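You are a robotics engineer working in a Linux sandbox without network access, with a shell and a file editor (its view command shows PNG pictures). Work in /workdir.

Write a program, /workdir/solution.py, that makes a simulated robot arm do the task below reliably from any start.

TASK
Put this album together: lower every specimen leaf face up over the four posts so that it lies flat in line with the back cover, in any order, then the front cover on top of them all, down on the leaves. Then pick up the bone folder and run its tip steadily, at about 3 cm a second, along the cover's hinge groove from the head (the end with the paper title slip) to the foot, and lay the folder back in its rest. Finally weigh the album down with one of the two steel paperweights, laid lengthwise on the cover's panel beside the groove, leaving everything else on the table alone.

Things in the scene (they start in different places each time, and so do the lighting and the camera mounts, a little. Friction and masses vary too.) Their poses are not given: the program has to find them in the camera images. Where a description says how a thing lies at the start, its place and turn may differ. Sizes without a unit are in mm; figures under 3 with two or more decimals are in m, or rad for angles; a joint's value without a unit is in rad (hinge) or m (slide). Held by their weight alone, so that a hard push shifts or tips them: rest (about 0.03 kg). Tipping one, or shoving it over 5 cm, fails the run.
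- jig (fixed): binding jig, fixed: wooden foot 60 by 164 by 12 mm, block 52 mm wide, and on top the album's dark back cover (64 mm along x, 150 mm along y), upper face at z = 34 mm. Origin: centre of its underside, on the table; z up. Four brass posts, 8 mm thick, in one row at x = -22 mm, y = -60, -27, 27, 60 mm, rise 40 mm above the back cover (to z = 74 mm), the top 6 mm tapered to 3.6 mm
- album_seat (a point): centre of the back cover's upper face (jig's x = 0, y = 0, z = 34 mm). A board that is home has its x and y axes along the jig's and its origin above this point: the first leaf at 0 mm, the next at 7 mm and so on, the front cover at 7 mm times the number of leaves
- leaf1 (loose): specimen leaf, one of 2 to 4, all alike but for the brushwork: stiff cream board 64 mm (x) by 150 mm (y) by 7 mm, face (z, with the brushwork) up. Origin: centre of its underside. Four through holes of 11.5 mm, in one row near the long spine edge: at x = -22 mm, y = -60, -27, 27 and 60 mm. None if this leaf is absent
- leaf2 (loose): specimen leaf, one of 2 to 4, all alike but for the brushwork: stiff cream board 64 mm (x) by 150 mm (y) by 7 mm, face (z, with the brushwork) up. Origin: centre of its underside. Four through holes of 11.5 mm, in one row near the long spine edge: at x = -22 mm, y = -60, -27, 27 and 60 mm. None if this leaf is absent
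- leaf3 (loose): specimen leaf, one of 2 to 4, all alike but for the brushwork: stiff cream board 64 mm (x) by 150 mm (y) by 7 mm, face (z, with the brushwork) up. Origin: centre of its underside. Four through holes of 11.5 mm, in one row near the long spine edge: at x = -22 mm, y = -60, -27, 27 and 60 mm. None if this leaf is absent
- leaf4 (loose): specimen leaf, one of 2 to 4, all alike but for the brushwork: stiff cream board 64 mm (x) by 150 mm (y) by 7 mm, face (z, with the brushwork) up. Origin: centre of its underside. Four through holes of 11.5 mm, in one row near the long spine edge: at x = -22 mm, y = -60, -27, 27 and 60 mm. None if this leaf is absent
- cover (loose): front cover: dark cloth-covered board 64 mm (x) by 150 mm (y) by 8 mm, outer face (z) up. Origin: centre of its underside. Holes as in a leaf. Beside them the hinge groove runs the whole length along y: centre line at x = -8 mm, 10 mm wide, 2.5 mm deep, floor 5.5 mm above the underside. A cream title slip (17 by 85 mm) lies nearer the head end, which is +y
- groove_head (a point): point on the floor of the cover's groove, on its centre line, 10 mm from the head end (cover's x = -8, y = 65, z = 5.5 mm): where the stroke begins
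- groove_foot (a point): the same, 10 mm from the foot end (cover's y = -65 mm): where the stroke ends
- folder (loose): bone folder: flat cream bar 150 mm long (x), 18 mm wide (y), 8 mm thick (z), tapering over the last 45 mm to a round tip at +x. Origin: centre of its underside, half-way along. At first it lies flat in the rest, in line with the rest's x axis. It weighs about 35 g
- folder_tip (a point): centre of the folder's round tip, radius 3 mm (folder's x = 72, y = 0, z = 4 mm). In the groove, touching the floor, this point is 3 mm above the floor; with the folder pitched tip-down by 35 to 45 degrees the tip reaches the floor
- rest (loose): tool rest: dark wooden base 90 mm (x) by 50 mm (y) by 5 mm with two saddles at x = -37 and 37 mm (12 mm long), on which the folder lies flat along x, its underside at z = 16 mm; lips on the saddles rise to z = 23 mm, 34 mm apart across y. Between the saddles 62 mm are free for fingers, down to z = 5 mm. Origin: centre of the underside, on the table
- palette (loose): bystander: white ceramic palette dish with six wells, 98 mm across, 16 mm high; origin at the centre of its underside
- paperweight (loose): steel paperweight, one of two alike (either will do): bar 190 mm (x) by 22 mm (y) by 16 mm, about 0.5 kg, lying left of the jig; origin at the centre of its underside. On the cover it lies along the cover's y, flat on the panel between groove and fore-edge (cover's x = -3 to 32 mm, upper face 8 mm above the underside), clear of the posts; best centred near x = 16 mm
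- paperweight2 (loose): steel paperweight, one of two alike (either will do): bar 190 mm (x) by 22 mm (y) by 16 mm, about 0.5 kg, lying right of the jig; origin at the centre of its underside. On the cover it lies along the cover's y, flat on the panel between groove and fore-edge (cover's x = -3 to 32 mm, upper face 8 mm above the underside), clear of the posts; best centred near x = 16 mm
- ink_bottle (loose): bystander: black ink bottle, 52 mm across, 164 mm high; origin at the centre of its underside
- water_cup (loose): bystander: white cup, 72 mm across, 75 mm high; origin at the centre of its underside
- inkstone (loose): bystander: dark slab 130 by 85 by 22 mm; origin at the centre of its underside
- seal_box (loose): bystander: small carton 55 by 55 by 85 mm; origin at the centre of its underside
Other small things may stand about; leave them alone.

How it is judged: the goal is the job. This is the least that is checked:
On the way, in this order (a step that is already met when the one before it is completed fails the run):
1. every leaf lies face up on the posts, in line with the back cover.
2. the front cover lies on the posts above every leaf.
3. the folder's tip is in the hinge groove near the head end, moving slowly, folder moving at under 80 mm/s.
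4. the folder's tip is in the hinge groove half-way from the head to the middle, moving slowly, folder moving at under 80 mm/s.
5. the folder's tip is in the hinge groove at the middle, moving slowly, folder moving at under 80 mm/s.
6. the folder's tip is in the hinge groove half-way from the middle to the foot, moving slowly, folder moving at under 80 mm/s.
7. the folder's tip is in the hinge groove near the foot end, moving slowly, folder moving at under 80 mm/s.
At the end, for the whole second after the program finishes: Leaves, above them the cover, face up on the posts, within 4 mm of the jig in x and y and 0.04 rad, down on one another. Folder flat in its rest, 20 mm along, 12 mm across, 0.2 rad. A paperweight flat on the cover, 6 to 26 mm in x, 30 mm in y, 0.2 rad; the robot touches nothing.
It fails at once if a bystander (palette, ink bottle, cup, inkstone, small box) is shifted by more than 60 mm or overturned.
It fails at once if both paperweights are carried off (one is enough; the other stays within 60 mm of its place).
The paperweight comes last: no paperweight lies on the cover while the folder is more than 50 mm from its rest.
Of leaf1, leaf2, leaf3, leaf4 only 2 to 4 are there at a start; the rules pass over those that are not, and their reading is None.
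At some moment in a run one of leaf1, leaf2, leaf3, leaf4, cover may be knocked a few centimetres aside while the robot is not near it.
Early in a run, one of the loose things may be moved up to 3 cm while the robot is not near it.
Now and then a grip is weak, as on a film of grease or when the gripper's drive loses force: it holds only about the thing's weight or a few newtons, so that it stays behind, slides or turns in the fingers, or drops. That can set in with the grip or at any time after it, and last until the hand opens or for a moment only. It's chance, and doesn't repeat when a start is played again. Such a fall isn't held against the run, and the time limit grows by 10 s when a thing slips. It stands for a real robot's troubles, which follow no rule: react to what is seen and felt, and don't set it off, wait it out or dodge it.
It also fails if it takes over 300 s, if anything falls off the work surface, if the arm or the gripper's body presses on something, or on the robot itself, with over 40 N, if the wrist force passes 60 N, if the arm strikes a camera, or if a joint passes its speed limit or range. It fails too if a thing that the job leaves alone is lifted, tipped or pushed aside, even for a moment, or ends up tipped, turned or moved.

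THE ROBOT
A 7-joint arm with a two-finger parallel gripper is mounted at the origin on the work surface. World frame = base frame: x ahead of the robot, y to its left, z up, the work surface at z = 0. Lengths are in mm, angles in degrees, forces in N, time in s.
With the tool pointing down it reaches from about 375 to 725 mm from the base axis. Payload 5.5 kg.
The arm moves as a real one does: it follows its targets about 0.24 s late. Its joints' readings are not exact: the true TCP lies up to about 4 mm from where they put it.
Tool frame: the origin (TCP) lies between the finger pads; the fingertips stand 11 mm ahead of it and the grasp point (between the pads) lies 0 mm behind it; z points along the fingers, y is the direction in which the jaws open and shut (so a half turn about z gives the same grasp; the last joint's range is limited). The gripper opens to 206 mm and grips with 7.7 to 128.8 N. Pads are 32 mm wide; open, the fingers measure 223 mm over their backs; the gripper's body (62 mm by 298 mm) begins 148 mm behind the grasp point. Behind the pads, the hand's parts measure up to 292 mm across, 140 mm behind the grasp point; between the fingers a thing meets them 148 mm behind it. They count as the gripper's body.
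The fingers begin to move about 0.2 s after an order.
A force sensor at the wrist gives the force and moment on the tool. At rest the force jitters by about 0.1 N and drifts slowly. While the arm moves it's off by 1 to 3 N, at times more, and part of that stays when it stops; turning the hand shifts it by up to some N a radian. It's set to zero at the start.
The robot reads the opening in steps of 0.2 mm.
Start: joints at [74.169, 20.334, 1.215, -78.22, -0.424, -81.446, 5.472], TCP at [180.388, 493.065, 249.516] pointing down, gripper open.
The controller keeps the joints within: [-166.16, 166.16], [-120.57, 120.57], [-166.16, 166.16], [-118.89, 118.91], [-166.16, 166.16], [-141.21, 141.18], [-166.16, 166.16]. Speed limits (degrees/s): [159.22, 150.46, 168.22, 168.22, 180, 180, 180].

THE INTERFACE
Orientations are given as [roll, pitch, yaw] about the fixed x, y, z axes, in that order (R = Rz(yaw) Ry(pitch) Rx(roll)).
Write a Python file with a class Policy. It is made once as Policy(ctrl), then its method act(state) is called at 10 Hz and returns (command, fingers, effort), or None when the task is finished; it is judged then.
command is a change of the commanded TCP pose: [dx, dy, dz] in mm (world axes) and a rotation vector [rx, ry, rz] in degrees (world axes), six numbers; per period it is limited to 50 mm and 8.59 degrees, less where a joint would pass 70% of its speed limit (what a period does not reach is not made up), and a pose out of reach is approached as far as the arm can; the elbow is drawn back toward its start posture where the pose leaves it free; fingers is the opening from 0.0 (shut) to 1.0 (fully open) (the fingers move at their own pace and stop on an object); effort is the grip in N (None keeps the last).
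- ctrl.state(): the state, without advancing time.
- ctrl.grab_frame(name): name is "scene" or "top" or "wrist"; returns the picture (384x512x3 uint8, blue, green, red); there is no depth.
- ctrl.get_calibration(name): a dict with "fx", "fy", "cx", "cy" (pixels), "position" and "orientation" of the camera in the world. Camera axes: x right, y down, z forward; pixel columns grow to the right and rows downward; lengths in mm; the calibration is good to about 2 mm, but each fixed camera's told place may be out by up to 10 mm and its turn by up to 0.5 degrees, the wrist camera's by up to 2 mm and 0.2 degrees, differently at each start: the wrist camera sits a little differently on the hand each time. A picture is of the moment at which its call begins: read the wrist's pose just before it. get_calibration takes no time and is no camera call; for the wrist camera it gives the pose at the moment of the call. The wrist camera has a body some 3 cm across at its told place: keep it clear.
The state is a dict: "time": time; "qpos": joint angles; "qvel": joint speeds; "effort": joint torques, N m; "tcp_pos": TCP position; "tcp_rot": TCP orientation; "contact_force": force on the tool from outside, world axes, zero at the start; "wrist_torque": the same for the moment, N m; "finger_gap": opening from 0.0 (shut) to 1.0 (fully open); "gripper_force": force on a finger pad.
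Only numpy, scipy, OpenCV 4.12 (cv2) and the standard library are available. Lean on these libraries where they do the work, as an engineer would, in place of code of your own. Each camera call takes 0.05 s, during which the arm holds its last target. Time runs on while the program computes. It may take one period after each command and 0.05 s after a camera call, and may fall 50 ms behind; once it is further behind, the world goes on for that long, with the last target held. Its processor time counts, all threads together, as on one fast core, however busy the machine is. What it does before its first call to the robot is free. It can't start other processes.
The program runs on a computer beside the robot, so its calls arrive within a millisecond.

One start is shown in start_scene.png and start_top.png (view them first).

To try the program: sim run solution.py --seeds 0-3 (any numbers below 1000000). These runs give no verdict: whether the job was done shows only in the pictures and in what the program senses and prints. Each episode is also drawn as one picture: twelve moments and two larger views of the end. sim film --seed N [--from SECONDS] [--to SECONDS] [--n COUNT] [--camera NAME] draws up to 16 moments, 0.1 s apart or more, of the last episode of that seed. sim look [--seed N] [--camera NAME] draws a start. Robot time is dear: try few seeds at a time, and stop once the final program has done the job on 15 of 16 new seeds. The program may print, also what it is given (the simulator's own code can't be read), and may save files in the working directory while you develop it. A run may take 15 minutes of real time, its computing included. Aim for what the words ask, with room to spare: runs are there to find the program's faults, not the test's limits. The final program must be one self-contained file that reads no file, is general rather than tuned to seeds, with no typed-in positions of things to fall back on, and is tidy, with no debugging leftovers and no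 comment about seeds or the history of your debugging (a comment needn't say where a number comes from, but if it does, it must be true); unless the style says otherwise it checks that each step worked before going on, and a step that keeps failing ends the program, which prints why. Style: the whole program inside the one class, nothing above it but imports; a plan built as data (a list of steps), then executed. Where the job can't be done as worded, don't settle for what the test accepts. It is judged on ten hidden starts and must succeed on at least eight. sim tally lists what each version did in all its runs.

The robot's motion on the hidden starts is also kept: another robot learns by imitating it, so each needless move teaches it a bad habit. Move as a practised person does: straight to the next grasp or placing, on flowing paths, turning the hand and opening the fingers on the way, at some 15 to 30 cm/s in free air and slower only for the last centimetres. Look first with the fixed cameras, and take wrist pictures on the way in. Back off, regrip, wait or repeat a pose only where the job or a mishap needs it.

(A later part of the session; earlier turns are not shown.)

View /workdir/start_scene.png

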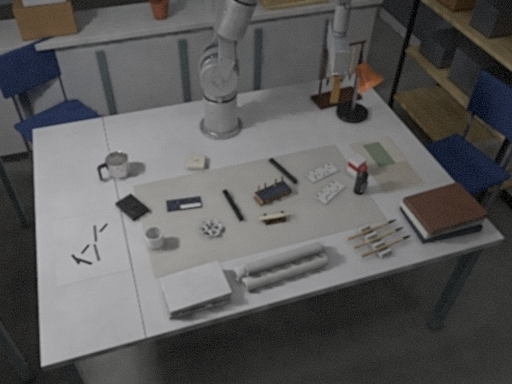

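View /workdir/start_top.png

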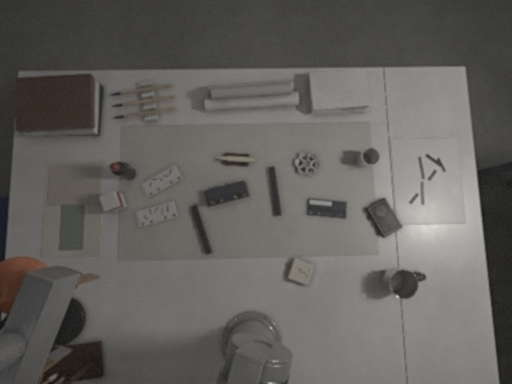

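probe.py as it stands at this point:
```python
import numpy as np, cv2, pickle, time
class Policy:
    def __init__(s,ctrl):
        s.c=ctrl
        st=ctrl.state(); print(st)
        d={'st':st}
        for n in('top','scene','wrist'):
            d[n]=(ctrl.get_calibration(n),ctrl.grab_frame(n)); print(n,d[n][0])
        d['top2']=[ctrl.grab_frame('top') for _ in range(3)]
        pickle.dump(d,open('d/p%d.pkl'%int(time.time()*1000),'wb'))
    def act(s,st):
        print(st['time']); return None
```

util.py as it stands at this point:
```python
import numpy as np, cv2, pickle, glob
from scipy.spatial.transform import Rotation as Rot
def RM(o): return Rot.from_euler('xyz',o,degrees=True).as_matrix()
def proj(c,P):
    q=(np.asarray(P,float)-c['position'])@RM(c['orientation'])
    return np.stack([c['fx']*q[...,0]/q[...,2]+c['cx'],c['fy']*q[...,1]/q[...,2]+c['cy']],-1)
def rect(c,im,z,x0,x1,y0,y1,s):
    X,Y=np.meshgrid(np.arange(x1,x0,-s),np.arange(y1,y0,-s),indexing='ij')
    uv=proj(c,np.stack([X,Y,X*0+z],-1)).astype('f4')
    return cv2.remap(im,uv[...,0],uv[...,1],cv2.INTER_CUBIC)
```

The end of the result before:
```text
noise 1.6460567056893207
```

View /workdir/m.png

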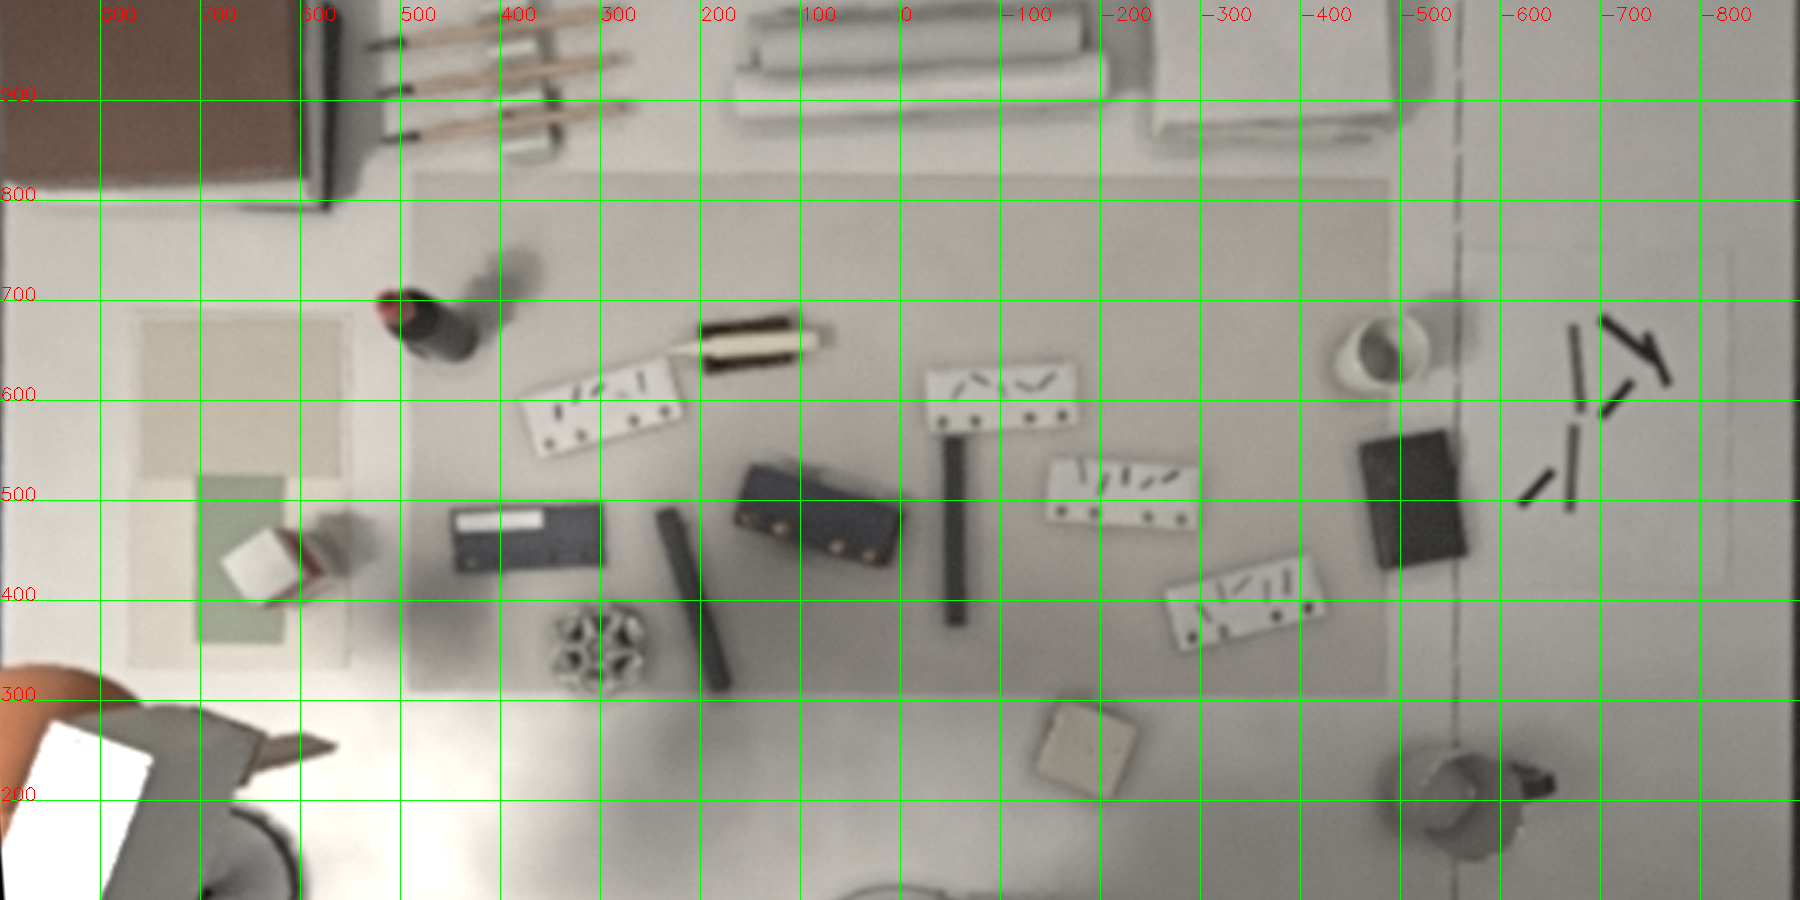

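```bash
cd /workdir; cat > probe.py <<'E'
import numpy as np, cv2, pickle, time
from scipy.spatial.transform import Rotation as Rot
class Policy:
    def __init__(s,ctrl):
        s.c=ctrl; st=ctrl.state(); s.st=st
        s.p=st['tcp_pos'].copy(); s.R=Rot.from_euler('xyz',st['tcp_rot'],degrees=True)
        s.f=1.;s.e=30; s.log=[]; s.pics=[]; s.g=s.run()
    def act(s,st):
        s.st=st; s.log.append((st,s.p.copy(),s.f))
        try: d=next(s.g)
        except StopIteration:
            pickle.dump((s.log,s.pics),open('d/probe2.pkl','wb')); return None
        return d,s.f,s.e
    def pic(s,tag,n='wrist'):
        st=s.c.state(); c=s.c.get_calibration(n); s.pics.append((tag,st,c,s.c.grab_frame(n)))
    def to(s,p,R):
        d=np.r_[p-s.p,(R*s.R.inv()).as_rotvec(degrees=True)]; s.p=np.array(p,float); s.R=R; return d
    def move(s,p,yaw,T,pics=None):
        p0,R0=s.p,s.R; R1=Rot.from_euler('xyz',[180,0,yaw],degrees=True); rv=(R1*R0.inv()).as_rotvec(); n=int(T*10)
        for i in range(1,n+1):
            u=i/n;u=u*u*(3-2*u)
            if pics and i%3==0: s.pic(pics)
            yield s.to(p0+(np.array(p)-p0)*u,Rot.from_rotvec(rv*u)*R0)
    def wait(s,n):
        for i in range(n): yield np.zeros(6)
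    def run(s):
        s.f=90/206
        yield from s.move([462,372,100],92,2); yield from s.wait(6); s.pic('cover100')
        yield from s.move([485,82,140],77,2,'mv'); yield from s.wait(6); s.pic('jig140'); s.pic('t','top'); s.pic('s','scene')
        s.f=50/206
        yield from s.move([655,155,80],95,1.5); yield from s.wait(6); s.pic('folder80')
        yield from s.move([470,-55,80],0,2); yield from s.wait(6); s.pic('pw80')
        s.f=85/206
        yield from s.move([505,-222,80],86,2); yield from s.wait(6); s.pic('leaf80')
        yield from s.move([505,-222,22],86,1); yield from s.wait(6); s.pic('leaf22')
        f0=s.st['contact_force'][2]
        for i in range(50):
            if s.st['contact_force'][2]-f0>8: break
            yield s.to(s.p-[0,0,.4],s.R)
        yield from s.wait(6); s.pic('touch')
        yield s.to(np.r_[s.p[:2],s.st['tcp_pos'][2]+1.5],s.R); yield from s.wait(5)
        s.f=0; yield from s.wait(10); s.pic('held0')
        yield from s.move([505,-222,110],86,1); yield from s.wait(6); s.pic('held')
        yield from s.move([485,82,100],77,2); yield from s.wait(6); s.pic('heldjig')
        yield from s.move([505,-222,110],86,2)
        yield from s.move([505,-222,16],86,1); yield from s.wait(4); s.f=.45; yield from s.wait(8)
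E
sim run probe.py --seeds 0; python3 -c "
from util import *
log,pics=pickle.load(open('d/probe2.pkl','rb'))
np.set_printoptions(precision=2,suppress=True,linewidth=200)
for st,p,f in log:
  if st['time']<6 or st['time']>14: print('%.2f'%st['time'],p,st['tcp_pos']-p,st['contact_force'],'%.1f %.1f %.1f'%(f*206,st['finger_gap']*206,st['gripper_force']))
ims=[]
for t,st,c,im in pics:
  R=RM(st['tcp_rot']); print(t,st['tcp_rot'],st['qpos'],(c['position']-st['tcp_pos'])@R, Rot.from_matrix(R.T@RM(c['orientation'])).as_euler('xyz',degrees=True))
  im=im.copy();cv2.putText(im,t,(0,20),0,.7,(0,0,255));ims.append(im)
while len(ims)%4: ims.append(ims[0]*0)
cv2.imwrite('m.png',np.vstack([np.hstack(ims[i:i+4]) for i in range(0,len(ims),4)]))
"
```

View /workdir/m.png

```text
seed 0: ran (30.4 s)
  peaks (forces smoothed over 0.04 s; joint_speed as a share of its limit): {'wrist_N': 35.07, 'joint_speed': 0.38}
seed 0 drawn, picture: /workdir/pics/film_2_0.png
1 run
0.00 [180.22 492.7  249.1 ] [0. 0. 0.] [0. 0. 0.] 206.0 205.9 0.0
0.10 [182.27 491.82 248.02] [-2.05  0.89  1.08] [-0.01 -0.15  0.01] 90.0 205.9 0.0
0.20 [188.11 489.32 244.93] [-7.89  3.38  4.17] [-0.38  0.21 -0.13] 90.0 205.9 0.0
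0.30 [197.34 485.37 240.05] [-15.98   7.23   8.82] [-1.15  0.18  0.7 ] 90.0 190.2 0.0
0.40 [209.53 480.15 233.6 ] [-23.17  11.7   13.12] [-2.04  0.97  1.05] 90.0 165.7 0.0
0.50 [224.25 473.84 225.81] [-28.26  13.57  16.78] [-0.82  0.45  0.87] 90.0 140.2 0.0
0.60 [241.09 466.63 216.9 ] [-32.97  15.1   19.75] [-1.6  -0.05  0.17] 90.0 114.6 0.0
0.70 [259.61 458.69 207.09] [-37.62  17.25  22.26] [-1.95  0.18  0.46] 90.0 94.1 0.0
0.80 [279.41 450.21 196.62] [-41.46  19.04  24.29] [-1.54  0.69 -0.45] 90.0 90.5 0.0
0.90 [300.05 441.37 185.7 ] [-44.31  20.26  25.8 ] [-1.53 -0.79 -0.18] 90.0 90.1 0.0
1.00 [321.11 432.35 174.55] [-46.15  21.03  26.82] [-0.01  0.51 -0.91] 90.0 90.0 0.0
1.10 [342.17 423.33 163.41] [-47.04  21.41  27.33] [-0.26  0.07 -0.3 ] 90.0 90.0 0.0
1.20 [362.81 414.49 152.48] [-46.94  21.32  27.33] [ 0.83  1.76 -0.56] 90.0 90.0 0.0
1.30 [382.61 406.01 142.01] [-45.56  20.4   26.85] [-2.17 -0.17 -0.4 ] 90.0 90.0 0.0
1.40 [401.14 398.07 132.21] [-43.22  18.13  25.64] [ 0.03  2.41 -0.61] 90.0 90.0 0.0
1.50 [417.97 390.86 123.3 ] [-41.12  14.01  22.94] [ 0.65  0.79 -0.24] 90.0 90.0 0.0
1.60 [432.7  384.55 115.51] [-39.02  11.41  19.88] [-0.14  0.94  0.24] 90.0 90.0 0.0
1.70 [444.88 379.33 109.06] [-34.49   9.73  17.29] [ 0.06  0.1  -0.4 ] 90.0 90.0 0.0
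1.80 [454.11 375.38 104.17] [-28.41   7.29  14.33] [-0.76  0.73 -0.59] 90.0 90.0 0.0
1.90 [459.96 372.88 101.08] [-21.58   4.15  10.68] [ 0.84 -0.26 -0.28] 90.0 90.0 0.0
2.00 [462. 372. 100.] [-13.66   0.74   6.48] [ 0.38 -0.94  0.06] 90.0 90.0 0.0
2.10 [462. 372. 100.] [-6.52 -0.54  3.2 ] [ 0.11 -0.3   0.22] 90.0 90.0 0.0
2.20 [462. 372. 100.] [-2.85 -0.01  1.66] [-0.65 -0.2  -0.14] 90.0 90.0 0.0
2.30 [462. 372. 100.] [-1.56  0.5   1.14] [-0.56  0.49  0.09] 90.0 90.0 0.0
2.40 [462. 372. 100.] [-1.14  0.71  0.96] [-0.59  0.26 -0.09] 90.0 90.0 0.0
2.50 [462. 372. 100.] [-0.8   0.8   0.85] [-0.77  0.01  0.18] 90.0 90.0 0.0
2.60 [462. 372. 100.] [-0.45  0.76  0.72] [-0.63  0.01  0.09] 90.0 90.0 0.0
2.75 [462.17 369.9  100.29] [-0.26  2.62  0.24] [-0.72  0.21 -0.32] 90.0 90.0 0.0
2.85 [462.64 363.88 101.12] [-0.29  8.4  -0.59] [-0.75 -0.18  0.04] 90.0 90.0 0.0
3.00 [463.4  354.38 102.43] [ 0.38 16.12 -2.44] [-0.51 -0.46  0.17] 90.0 90.0 0.0
3.10 [464.39 341.84 104.16] [-1.18 23.88 -4.8 ] [-0.01  2.45 -0.07] 90.0 90.0 0.0
3.20 [465.59 326.69 106.25] [-2.38 29.74 -5.54] [-1.09  0.31 -0.4 ] 90.0 90.0 0.0
3.35 [466.97 309.36 108.64] [-1.83 27.92 -3.83] [-0.77 -1.83  0.53] 90.0 90.0 0.0
3.45 [468.48 290.29 111.27] [-2.   35.53 -4.22] [-0.78  0.62  0.91] 90.0 90.0 0.0
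3.55 [470.1  269.92 114.08] [-2.48 42.32 -5.06] [ 0.39 -0.07 -1.16] 90.0 90.0 0.0
3.70 [471.78 248.68 117.01] [-2.46 36.56 -4.64] [-0.46 -1.47  0.6 ] 90.0 90.0 0.0
3.80 [473.5 227.  120. ] [-2.8  42.55 -5.35] [ 0.27 -0.05  0.59] 90.0 90.0 0.0
3.90 [475.22 205.32 122.99] [-2.87 47.39 -5.87] [ 0.13  0.14 -1.56] 90.0 90.0 0.0
4.05 [476.9  184.08 125.92] [-2.32 38.4  -4.77] [ 0.15 -1.22  0.49] 90.0 90.0 0.0
4.15 [478.52 163.71 128.73] [-2.62 42.03 -5.25] [-0.01 -0.97 -0.45] 90.0 90.0 0.0
4.25 [480.03 144.64 131.36] [-2.48 44.15 -5.47] [-0.31 -0.59  0.84] 90.0 90.0 0.0
4.40 [481.41 127.31 133.75] [-0.83 33.66 -4.08] [-1.4  -0.26  0.41] 90.0 90.0 0.0
4.50 [482.61 112.16 135.84] [-0.23 34.27 -4.13] [-0.08  0.22 -0.63] 90.0 90.0 0.0
4.60 [483.6   99.62 137.57] [ 0.31 32.98 -3.92] [ 0.87  1.01 -0.09] 90.0 90.0 0.0
4.75 [484.36  90.12 138.88] [-0.03 21.34 -2.42] [-0.7  -2.09  1.09] 90.0 90.0 0.0
4.85 [484.83  84.1  139.71] [-0.2  17.51 -1.94] [ 0.07 -1.16 -0.48] 90.0 90.0 0.0
4.95 [485.  82. 140.] [-0.09 11.97 -1.19] [ 0.27  0.05 -0.01] 90.0 90.0 0.0
5.05 [485.  82. 140.] [ 0.19  6.07 -0.38] [-0.26 -0.79 -0.02] 90.0 90.0 0.0
5.15 [485.  82. 140.] [0.25 2.59 0.09] [-1.13 -0.57 -0.77] 90.0 90.0 0.0
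5.25 [485.  82. 140.] [0.11 0.74 0.33] [-0.3  -0.93  0.22] 90.0 90.0 0.0
5.35 [485.  82. 140.] [-0.07 -0.36  0.48] [ 0.04 -0.02  0.58] 90.0 90.0 0.0
5.45 [485.  82. 140.] [-0.25  0.01  0.44] [-0.34 -0.13  0.17] 90.0 90.0 0.0
5.55 [485.  82. 140.] [-0.32  1.15  0.3 ] [-0.15  0.26  0.45] 90.0 90.0 0.0
5.80 [487.17  82.93 139.24] [-2.22 -0.33  1.14] [-0.19  0.04 -0.08] 50.0 90.0 0.0
5.90 [493.26  85.55 137.08] [-8.12 -3.04  3.24] [-0.17 -0.26  0.27] 50.0 90.0 0.0
14.05 [ 505.   -222.     23.62] [-0.12  0.51 13.51] [-0.8   0.65 -0.14] 85.0 84.9 0.0
14.15 [ 505. -222.   22.] [-0.15  0.52  8.75] [-0.52  1.23 -0.31] 85.0 84.9 0.0
14.25 [ 505. -222.   22.] [-0.3   0.58  4.23] [-0.29 -0.13 -0.46] 85.0 84.9 0.0
14.35 [ 505. -222.   22.] [-0.21  0.51  1.94] [-0.33 -0.03 -0.19] 85.0 84.9 0.0
14.45 [ 505. -222.   22.] [0.13 0.39 1.23] [-0.39 -0.03 -0.03] 85.0 84.9 0.0
14.55 [ 505. -222.   22.] [0.08 0.39 0.94] [-0.29  0.06  0.13] 85.0 84.9 0.0
14.65 [ 505. -222.   22.] [-0.23  0.5   0.64] [-0.44 -0.17  0.18] 85.0 84.9 0.0
14.75 [ 505. -222.   22.] [-0.69  0.64  0.28] [-0.47 -0.18  0.17] 85.0 84.9 0.0
14.90 [ 505.  -222.    21.6] [-1.32  0.87  0.22] [-0.61 -0.21 -0.06] 85.0 84.9 0.0
15.00 [ 505.  -222.    21.2] [-1.67  0.99  0.36] [-0.41 -0.15 -0.06] 85.0 84.9 0.0
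15.10 [ 505.  -222.    20.8] [-1.54  0.97  0.56] [-0.31  0.59  0.43] 85.0 84.9 0.0
15.20 [ 505.  -222.    20.4] [-0.59  0.61  0.93] [-0.4  -0.26  0.04] 85.0 84.9 0.0
15.30 [ 505. -222.   20.] [-0.09  0.44  1.18] [-0.28 -0.03 -0.01] 85.0 84.9 0.0
15.40 [ 505.  -222.    19.6] [0.   0.43 1.22] [-0.34 -0.03  0.23] 85.0 84.9 0.0
15.50 [ 505.  -222.    19.2] [-0.01  0.44  1.22] [-0.16 -0.25  0.09] 85.0 84.9 0.0
15.60 [ 505.  -222.    18.8] [0.04 0.42 1.25] [-0.28 -0.51  0.27] 85.0 84.9 0.0
15.70 [ 505.  -222.    18.4] [0.11 0.39 1.28] [-0.39  0.    0.18] 85.0 84.9 0.0
15.80 [ 505. -222.   18.] [0.13 0.38 1.3 ] [-0.3   0.19 -0.01] 85.0 84.9 0.0
15.90 [ 505.  -222.    17.6] [0.14 0.38 1.3 ] [-0.12  0.04 -0.09] 85.0 84.9 0.0
16.00 [ 505.  -222.    17.2] [0.15 0.37 1.31] [-0.18  0.12  0.18] 85.0 84.9 0.0
16.10 [ 505.  -222.    16.8] [0.15 0.37 1.31] [0.12 0.18 0.24] 85.0 84.9 0.0
16.20 [ 505.  -222.    16.4] [0.16 0.37 1.31] [-0.29 -0.08 -0.21] 85.0 84.9 0.0
16.30 [ 505. -222.   16.] [0.17 0.36 1.31] [-0.13 -0.19 -0.15] 85.0 84.9 0.0
16.40 [ 505.  -222.    15.6] [0.16 0.36 1.31] [-0.74 -0.14  0.08] 85.0 84.9 0.0
16.50 [ 505.  -222.    15.2] [0.17 0.38 1.31] [-0.28  0.19 -0.05] 85.0 84.9 0.0
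16.60 [ 505.  -222.    14.8] [0.17 0.37 1.31] [-0.38 -0.08  0.26] 85.0 84.9 0.0
16.70 [ 505.  -222.    14.4] [0.17 0.38 1.32] [-0.42  0.21 -0.07] 85.0 84.9 0.0
16.80 [ 505. -222.   14.] [0.16 0.37 1.31] [-0.13  0.21  0.33] 85.0 84.9 0.0
16.90 [ 505.  -222.    13.6] [0.17 0.37 1.32] [0.05 0.31 0.14] 85.0 84.9 0.0
17.00 [ 505.  -222.    13.2] [0.18 0.37 1.32] [-0.33 -0.02  0.13] 85.0 84.9 0.0
17.10 [ 505.  -222.    12.8] [0.18 0.36 1.33] [-0.02  0.32  0.31] 85.0 84.9 0.0
17.20 [ 505.  -222.    12.4] [0.2  0.35 1.33] [-0.13 -0.23  0.11] 85.0 84.9 0.0
17.30 [ 505. -222.   12.] [0.22 0.34 1.34] [-0.65 -0.09  0.05] 85.0 84.9 0.0
17.40 [ 505.  -222.    11.6] [0.26 0.34 1.35] [-0.66 -0.03  0.16] 85.0 84.9 0.0
17.50 [ 505.  -222.    11.2] [0.28 0.33 1.36] [-0.49 -0.    0.06] 85.0 84.9 0.0
17.60 [ 505.  -222.    10.8] [0.32 0.31 1.38] [-0.37 -0.13 -0.36] 85.0 84.9 0.0
17.70 [ 505.  -222.    10.4] [0.37 0.3  1.4 ] [-0.53 -0.02 -0.06] 85.0 84.9 0.0
17.80 [ 505. -222.   10.] [0.42 0.28 1.42] [-0.31  0.29  0.17] 85.0 84.9 0.0
17.90 [ 505.  -222.     9.6] [0.48 0.26 1.45] [-0.41  0.32 -0.02] 85.0 84.9 0.0
18.00 [ 505.  -222.     9.2] [0.54 0.25 1.47] [-0.38  0.36  0.12] 85.0 84.9 0.0
18.10 [ 505.  -222.     8.8] [0.58 0.23 1.49] [-0.34 -0.1  -0.01] 85.0 84.9 0.0
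18.20 [ 505.  -222.     8.4] [0.67 0.19 1.53] [-0.42 -0.07 -0.24] 85.0 84.9 0.0
18.30 [ 505. -222.    8.] [0.64 0.17 1.78] [ 1.54  1.64 16.54] 85.0 84.9 8.2
18.40 [ 505. -222.    8.] [0.68 0.18 1.8 ] [-1.2   2.49 16.87] 85.0 84.9 8.4
18.50 [ 505. -222.    8.] [0.66 0.17 1.75] [-0.38  3.76 30.62] 85.0 84.9 15.3
18.60 [ 505. -222.    8.] [0.65 0.17 1.75] [-0.73  3.96 30.96] 85.0 84.9 15.3
18.70 [ 505. -222.    8.] [0.64 0.18 1.74] [ 0.22  3.97 32.75] 85.0 84.9 16.4
18.80 [ 505. -222.    8.] [0.64 0.19 1.75] [ 0.41  4.   33.65] 85.0 84.9 17.0
18.90 [ 505. -222.    8.] [0.65 0.19 1.75] [-0.87  4.28 33.13] 85.0 84.9 16.6
19.05 [ 505.   -222.     11.25] [ 0.67  0.17 -1.5 ] [-1.06  4.45 32.89] 85.0 84.9 16.4
19.15 [ 505.   -222.     11.25] [ 0.69  0.18 -1.46] [-3.27  4.24 24.5 ] 85.0 85.1 12.2
19.25 [ 505.   -222.     11.25] [ 0.7   0.16 -1.43] [-4.32  4.04 17.9 ] 85.0 85.1 8.9
19.35 [ 505.   -222.     11.25] [ 0.72  0.17 -1.41] [-4.24  3.32 12.31] 85.0 85.1 6.1
19.45 [ 505.   -222.     11.25] [ 0.7   0.17 -1.38] [-3.99  2.55  7.77] 85.0 85.1 3.8
19.55 [ 505.   -222.     11.25] [ 0.71  0.17 -1.36] [-3.25  1.63  3.25] 85.0 85.1 1.7
19.65 [ 505.   -222.     11.25] [ 1.05  0.02 -1.19] [-0.37  0.25  0.06] 0.0 84.9 0.0
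19.75 [ 505.   -222.     11.25] [ 0.92  0.09 -0.85] [-0.58 -0.12  0.02] 0.0 84.9 0.0
19.85 [ 505.   -222.     11.25] [ 0.53  0.22 -0.66] [-0.51 -0.03 -0.3 ] 0.0 69.2 0.1
19.95 [ 505.   -222.     11.25] [ 0.15  0.34 -0.64] [-0.5  -0.23 -0.31] 0.0 63.8 30.0
20.05 [ 505.   -222.     11.25] [-0.09  0.46 -0.6 ] [-0.49 -0.06 -0.89] 0.0 63.8 30.0
20.15 [ 505.   -222.     11.25] [-0.18  0.49 -0.54] [-0.04 -0.2  -0.43] 0.0 63.8 30.0
20.25 [ 505.   -222.     11.25] [-0.19  0.48 -0.47] [-0.31  0.17 -0.59] 0.0 63.8 30.0
20.35 [ 505.   -222.     11.25] [-0.19  0.48 -0.41] [-0.23  0.19 -0.53] 0.0 63.8 30.0
20.45 [ 505.   -222.     11.25] [-0.24  0.49 -0.38] [-0.26  0.14 -0.46] 0.0 63.8 30.0
20.55 [ 505.   -222.     11.25] [-0.22  0.51 -0.33] [-0.37  0.04 -0.8 ] 0.0 63.8 30.0
20.70 [ 505.   -222.     14.02] [ 0.    0.41 -2.58] [-0.01  0.13 -0.98] 0.0 63.8 30.0
20.80 [ 505.   -222.     21.52] [-0.15  0.48 -9.24] [-0.22 -0.23 -0.87] 0.0 63.8 30.0
20.90 [ 505.   -222.     32.58] [ -0.65   0.69 -17.41] [-0.26 -0.1  -2.3 ] 0.0 63.8 30.0
21.00 [ 505.   -222.     46.01] [ -0.71   0.83 -24.32] [-1.28 -0.52 -1.56] 0.0 63.8 30.0
21.10 [ 505.   -222.     60.63] [ -0.16   0.82 -28.73] [ 0.67  0.15 -0.95] 0.0 63.8 30.0
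21.20 [ 505.   -222.     75.24] [  0.5    0.82 -30.59] [ 0.25 -0.49  0.06] 0.0 63.8 30.0
21.30 [ 505.   -222.     88.67] [  0.95   0.9  -30.04] [-0.53  1.47 -1.26] 0.0 63.8 30.0
21.40 [ 505.   -222.     99.73] [  1.2    1.04 -26.99] [-0.28  1.4  -0.91] 0.0 63.8 30.0
21.50 [ 505.   -222.    107.24] [  1.41   1.13 -21.23] [-0.41  0.55 -0.94] 0.0 63.8 30.0
21.60 [ 505. -222.  110.] [  1.19   0.25 -12.92] [-0.17  0.23  0.37] 0.0 63.8 30.0
21.70 [ 505. -222.  110.] [ 1.52  0.96 -5.61] [-0.7  -0.09  0.24] 0.0 63.8 30.0
21.80 [ 505. -222.  110.] [ 1.48  1.78 -2.16] [ 0.08  0.52 -0.09] 0.0 63.8 30.0
21.90 [ 505. -222.  110.] [ 0.48  1.58 -1.16] [-0.44  0.24 -0.27] 0.0 63.8 30.0
22.00 [ 505. -222.  110.] [-0.38  1.   -0.89] [-0.66  0.3  -0.25] 0.0 63.8 30.0
22.10 [ 505. -222.  110.] [-0.47  0.61 -0.53] [-0.41 -0.05 -0.18] 0.0 63.8 30.0
22.20 [ 505. -222.  110.] [-0.19  0.44 -0.12] [-0.22  0.16 -0.74] 0.0 63.8 30.0
22.35 [ 504.86 -219.8   109.93] [ 0.19 -1.79  0.31] [-0.41  0.56 -0.83] 0.0 63.8 30.0
22.45 [ 504.44 -213.49  109.72] [ 0.73 -8.11  0.81] [-0.34  0.34 -0.84] 0.0 63.8 30.0
22.55 [ 503.79 -203.53  109.39] [  1.81 -17.7    2.11] [-0.33 -1.32 -1.02] 0.0 63.8 30.0
22.65 [ 502.92 -190.38  108.96] [  1.7  -25.24   2.73] [-1.73 -1.31  0.16] 0.0 63.8 30.0
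22.75 [ 501.88 -174.5   108.44] [  2.19 -30.16   2.01] [-0.64 -0.27  0.03] 0.0 63.8 30.0
22.85 [ 500.68 -156.34  107.84] [  2.37 -34.94   1.57] [ 0.91  0.48 -1.51] 0.0 63.8 30.0
22.95 [ 499.37 -136.35  107.18] [  2.45 -40.41   1.89] [-1.92  0.4  -0.73] 0.0 63.8 30.0
23.05 [ 497.96 -114.99  106.48] [  2.99 -44.38   2.2 ] [-1.98 -1.09  1.18] 0.0 63.8 30.0
23.15 [496.5  -92.72 105.75] [  3.37 -47.3    2.35] [-0.55  0.58  0.09] 0.0 63.8 30.0
23.25 [495. -70. 105.] [  3.48 -49.26   2.41] [-0.42 -0.36  0.03] 0.0 63.8 30.0
23.35 [493.5  -47.28 104.25] [  3.53 -50.23   2.46] [ 0.21  0.49 -0.47] 0.0 63.8 30.0
23.45 [492.04 -25.01 103.52] [  3.51 -50.14   2.47] [-1.29 -0.19 -0.12] 0.0 63.8 30.0
23.55 [490.63  -3.65 102.82] [  3.42 -49.01   2.46] [ 0.93  0.73 -0.9 ] 0.0 63.8 30.0
23.65 [489.32  16.34 102.16] [  3.2 -46.9   2.4] [-1.22 -0.12 -1.88] 0.0 63.8 30.0
23.75 [488.12  34.5  101.56] [  2.81 -43.99   2.33] [-1.06  0.96  0.02] 0.0 63.8 30.0
23.85 [487.08  50.38 101.04] [  2.32 -40.23   2.25] [0.63 1.49 0.24] 0.0 63.8 30.0
23.95 [486.22  63.53 100.61] [  1.78 -35.51   2.14] [ 1.91 -0.32 -0.88] 0.0 63.8 30.0
24.05 [485.56  73.49 100.28] [  1.25 -29.72   2.14] [-1.42  1.91 -1.16] 0.0 63.8 30.0
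24.15 [485.14  79.8  100.07] [  0.68 -22.77   2.35] [-0.67  1.12 -0.03] 0.0 63.8 30.0
24.25 [485.  82. 100.] [ -0.16 -14.28   2.36] [ 0.74  0.97 -0.27] 0.0 63.8 30.0
24.35 [485.  82. 100.] [-0.81 -6.66  2.24] [-0.45  0.78  0.25] 0.0 63.8 30.0
24.45 [485.  82. 100.] [-1.34 -3.15  1.81] [-0.82 -0.05 -0.38] 0.0 63.8 30.0
24.55 [485.  82. 100.] [-1.07 -1.75  1.1 ] [-0.04 -0.06 -0.68] 0.0 63.8 30.0
24.65 [485.  82. 100.] [-0.19 -0.83  0.66] [-0.56  0.17 -0.5 ] 0.0 63.8 30.0
24.75 [485.  82. 100.] [0.13 0.49 0.36] [-0.65 -0.17 -0.71] 0.0 63.8 30.0
24.85 [485.  82. 100.] [0.06 1.6  0.19] [-0.22  0.31 -0.85] 0.0 63.8 30.0
25.00 [485.14  79.8  100.07] [-0.04  3.11  0.23] [-0.62 -0.08 -0.71] 0.0 63.8 30.0
25.10 [485.56  73.49 100.28] [-0.37  8.63  0.13] [-0.3  -0.   -0.76] 0.0 63.8 30.0
25.20 [486.21  63.53 100.61] [-1.07 17.77 -0.14] [ 0.02  0.61 -0.22] 0.0 63.8 30.0
25.30 [487.08  50.38 101.04] [-1.51 26.73 -0.5 ] [-0.37  0.7  -0.27] 0.0 63.8 30.0
25.40 [488.12  34.5  101.56] [-1.44 32.88 -0.88] [-0.84  1.58 -0.45] 0.0 63.8 30.0
25.50 [489.32  16.34 102.16] [-1.34 37.45 -1.31] [ 0.85  0.38 -1.01] 0.0 63.8 30.0
25.60 [490.63  -3.65 102.82] [-1.6  41.88 -1.81] [ 0.75 -0.92 -1.68] 0.0 63.8 30.0
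25.70 [492.04 -25.01 103.52] [-1.5  45.97 -1.98] [-1.87 -0.03 -0.37] 0.0 63.8 30.0
25.80 [493.5  -47.28 104.25] [ 0.01 49.16 -1.31] [-1.    0.1  -1.18] 0.0 63.8 30.0
25.90 [495. -70. 105.] [ 0.46 51.09 -0.9 ] [-0.27  0.81 -1.05] 0.0 63.8 30.0
26.00 [496.5  -92.72 105.75] [ 0.42 51.91 -0.92] [-1.38 -0.1  -0.45] 0.0 63.8 30.0
26.10 [ 497.96 -114.99  106.48] [ 0.38 51.66 -0.98] [ 0.15 -0.54  1.31] 0.0 63.8 30.0
26.20 [ 499.37 -136.35  107.18] [ 0.4  50.2  -0.93] [-1.04 -0.73 -2.49] 0.0 63.8 30.0
26.30 [ 500.68 -156.34  107.84] [ 0.26 47.21 -0.75] [ 0.27  0.66 -1.32] 0.0 63.8 30.0
26.40 [ 501.88 -174.5   108.44] [-0.09 42.82 -0.49] [ 1.58 -2.15 -0.24] 0.0 63.8 30.0
26.50 [ 502.92 -190.38  108.96] [-0.57 37.4  -0.22] [-0.28 -0.17 -0.02] 0.0 63.8 30.0
26.60 [ 503.78 -203.53  109.39] [-0.42 32.32 -0.11] [-1.27  0.4   0.97] 0.0 63.8 30.0
26.70 [ 504.44 -213.49  109.72] [ 0.11 26.75 -0.06] [-0.64  0.57 -1.02] 0.0 63.8 30.0
26.80 [ 504.86 -219.8   109.93] [ 0.26 19.59  0.11] [-1.45 -0.99 -0.32] 0.0 63.8 30.0
26.90 [ 505. -222.  110.] [ 0.03 11.65  0.28] [-1.07 -0.56 -1.17] 0.0 63.8 30.0
27.00 [ 505.   -222.    107.37] [0.51 5.76 2.89] [-1.11 -0.79 -0.05] 0.0 63.8 30.0
27.10 [ 505.   -222.    100.22] [0.73 2.76 9.44] [ 0.84 -0.33 -0.26] 0.0 63.8 30.0
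27.20 [ 505.  -222.    89.7] [-0.12  2.05 18.  ] [-2.08 -0.01  0.39] 0.0 63.8 30.0
27.30 [ 505.   -222.     76.91] [ 2.34  0.91 25.75] [ 1.08 -0.47 -0.46] 0.0 63.8 30.0
27.40 [ 505. -222.   63.] [ 2.14  0.68 29.54] [-0.28 -0.13  0.61] 0.0 63.8 30.0
27.50 [ 505.   -222.     49.09] [ 0.2   0.83 30.38] [-0.15  1.19  1.12] 0.0 63.8 30.0
27.60 [ 505.  -222.    36.3] [-0.61  0.55 29.51] [-0.71  0.43  0.22] 0.0 63.8 30.0
27.70 [ 505.   -222.     25.78] [-0.59  0.03 26.8 ] [-0.56  0.05 -1.22] 0.0 63.8 30.0
27.80 [ 505.   -222.     18.63] [-0.58 -0.43 21.69] [ 0.51  1.13 -0.81] 0.0 63.8 30.0
27.90 [ 505. -222.   16.] [-0.76 -0.49 13.97] [ 0.55 -1.15 -1.42] 0.0 63.8 30.0
28.00 [ 505. -222.   16.] [-0.83 -0.03  6.64] [-0.01  0.2  -1.11] 0.0 63.8 30.0
28.10 [ 505. -222.   16.] [-0.59 -0.03  2.96] [ 0.06 -0.01 -0.92] 0.0 63.8 30.0
28.20 [ 505. -222.   16.] [ 0.11 -0.23  1.89] [-0.63  0.05 -0.94] 0.0 63.8 30.0
28.30 [ 505. -222.   16.] [ 0.78 -0.09  1.64] [-0.41  0.41 -0.34] 0.0 63.8 30.0
28.40 [ 505. -222.   16.] [0.85 0.16 1.33] [-0.42  0.06 -0.28] 92.7 63.8 30.0
28.50 [ 505. -222.   16.] [0.56 0.25 0.96] [-0.58 -0.28 -0.61] 92.7 63.8 30.0
28.60 [ 505. -222.   16.] [0.37 0.29 0.7 ] [-0.12  0.13  0.07] 92.7 79.6 0.0
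28.70 [ 505. -222.   16.] [0.32 0.33 0.58] [-0.19 -0.04  0.19] 92.7 91.0 0.0
28.80 [ 505. -222.   16.] [0.28 0.4  0.5 ] [-0.08  0.01  0.08] 92.7 92.6 0.0
28.90 [ 505. -222.   16.] [0.26 0.45 0.46] [-0.28 -0.12  0.18] 92.7 92.7 0.0
29.00 [ 505. -222.   16.] [0.23 0.51 0.42] [0.13 0.1  0.18] 92.7 92.7 0.0
29.10 [ 505. -222.   16.] [0.23 0.56 0.39] [-0.4   0.12  0.17] 92.7 92.7 0.0
cover100 [180.    -0.07  92.04] [ 42.22  33.9    1.92 -80.84  -1.13 -65.23 -47.75] [  84.1    -7.9  -245.52] [-12.98   0.    90.07]
mv [179.98  -0.08  92.  ] [ 42.12  33.92   1.95 -80.83  -1.15 -65.2  -47.79] [  84.09   -7.9  -245.51] [-12.98  -0.    90.07]
mv [-179.92    0.07   91.45] [ 41.2   33.12   1.53 -82.28  -0.93 -64.72 -48.56] [  84.09   -7.9  -245.52] [-12.98   0.    90.07]
mv [179.96  -0.08  88.95] [ 38.68  30.46  -0.34 -85.68   0.23 -63.78 -50.66] [  84.09   -7.89 -245.51] [-12.98   0.    90.07]
mv [179.98  -0.07  85.85] [ 34.81  27.62  -2.51 -89.3    1.36 -63.05 -53.88] [  84.09   -7.9  -245.52] [-12.98   0.    90.07]
mv [179.98  -0.08  82.53] [ 30.    25.21  -4.64 -91.94   2.28 -62.88 -57.77] [  84.1    -7.9  -245.52] [-12.98   0.    90.07]
mv [179.75  -0.2   79.57] [ 25.14  23.68  -6.29 -93.21   2.89 -62.96 -61.49] [  84.09   -7.9  -245.52] [-12.98   0.    90.07]
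jig140 [-179.94   -0.19   76.93] [ 19.92  22.57  -6.77 -93.77   3.11 -63.81 -64.64] [  84.1    -7.89 -245.52] [-12.98   0.    90.07]
t [-179.95   -0.16   77.01] [ 19.87  22.55  -6.66 -93.78   3.03 -63.81 -64.63] [ -109.94   -39.34 -1049.07] [  5.91   0.27 167.59]
s [-179.96   -0.13   77.02] [ 19.82  22.53  -6.57 -93.8    2.96 -63.81 -64.58] [ -266.18  1569.83 -1439.95] [45.15  0.22  7.1 ]
folder80 [179.98  -0.05  95.  ] [ 13.84  43.49   6.79 -65.87  -4.89 -70.87 -74.61] [  84.08   -7.9  -245.52] [-12.98   0.    90.07]
pw80 [-179.95   -0.05   -0.01] [ 11.54  28.16 -17.55 -98.48  10.09 -54.85  -9.87] [  84.1    -7.9  -245.52] [-12.98   0.    90.07]
leaf80 [179.99   0.07  85.94] [ -22.28   29.79    4.83  -91.39   -2.87  -58.92 -102.54] [  84.1    -7.9  -245.51] [-12.98   0.    90.07]
leaf22 [-179.94   -0.07   86.  ] [ -20.12   34.6     1.85  -94.04   -1.27  -51.46 -103.8 ] [  84.1    -7.89 -245.52] [-12.98   0.    90.07]
touch [179.93  -0.02  85.99] [ -18.43   36.29   -0.66  -93.72    0.56  -49.94 -105.31] [  84.09   -7.89 -245.52] [-12.98   0.    90.07]
held0 [-179.93   -0.08   86.  ] [ -18.25   36.3    -0.96  -93.51    0.81  -50.29 -105.54] [  84.08   -7.89 -245.52] [-12.98   0.    90.07]
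held [-179.95   -0.08   85.98] [ -18.56   29.35   -0.5   -87.42    0.35  -63.3  -105.14] [  84.08   -7.91 -245.52] [-12.98   0.    90.07]
heldjig [-179.96   -0.1    77.16] [ 16.22  23.68  -1.5  -98.57   0.83 -57.74 -62.75] [  84.09   -7.89 -245.52] [-12.98   0.    90.07]
```

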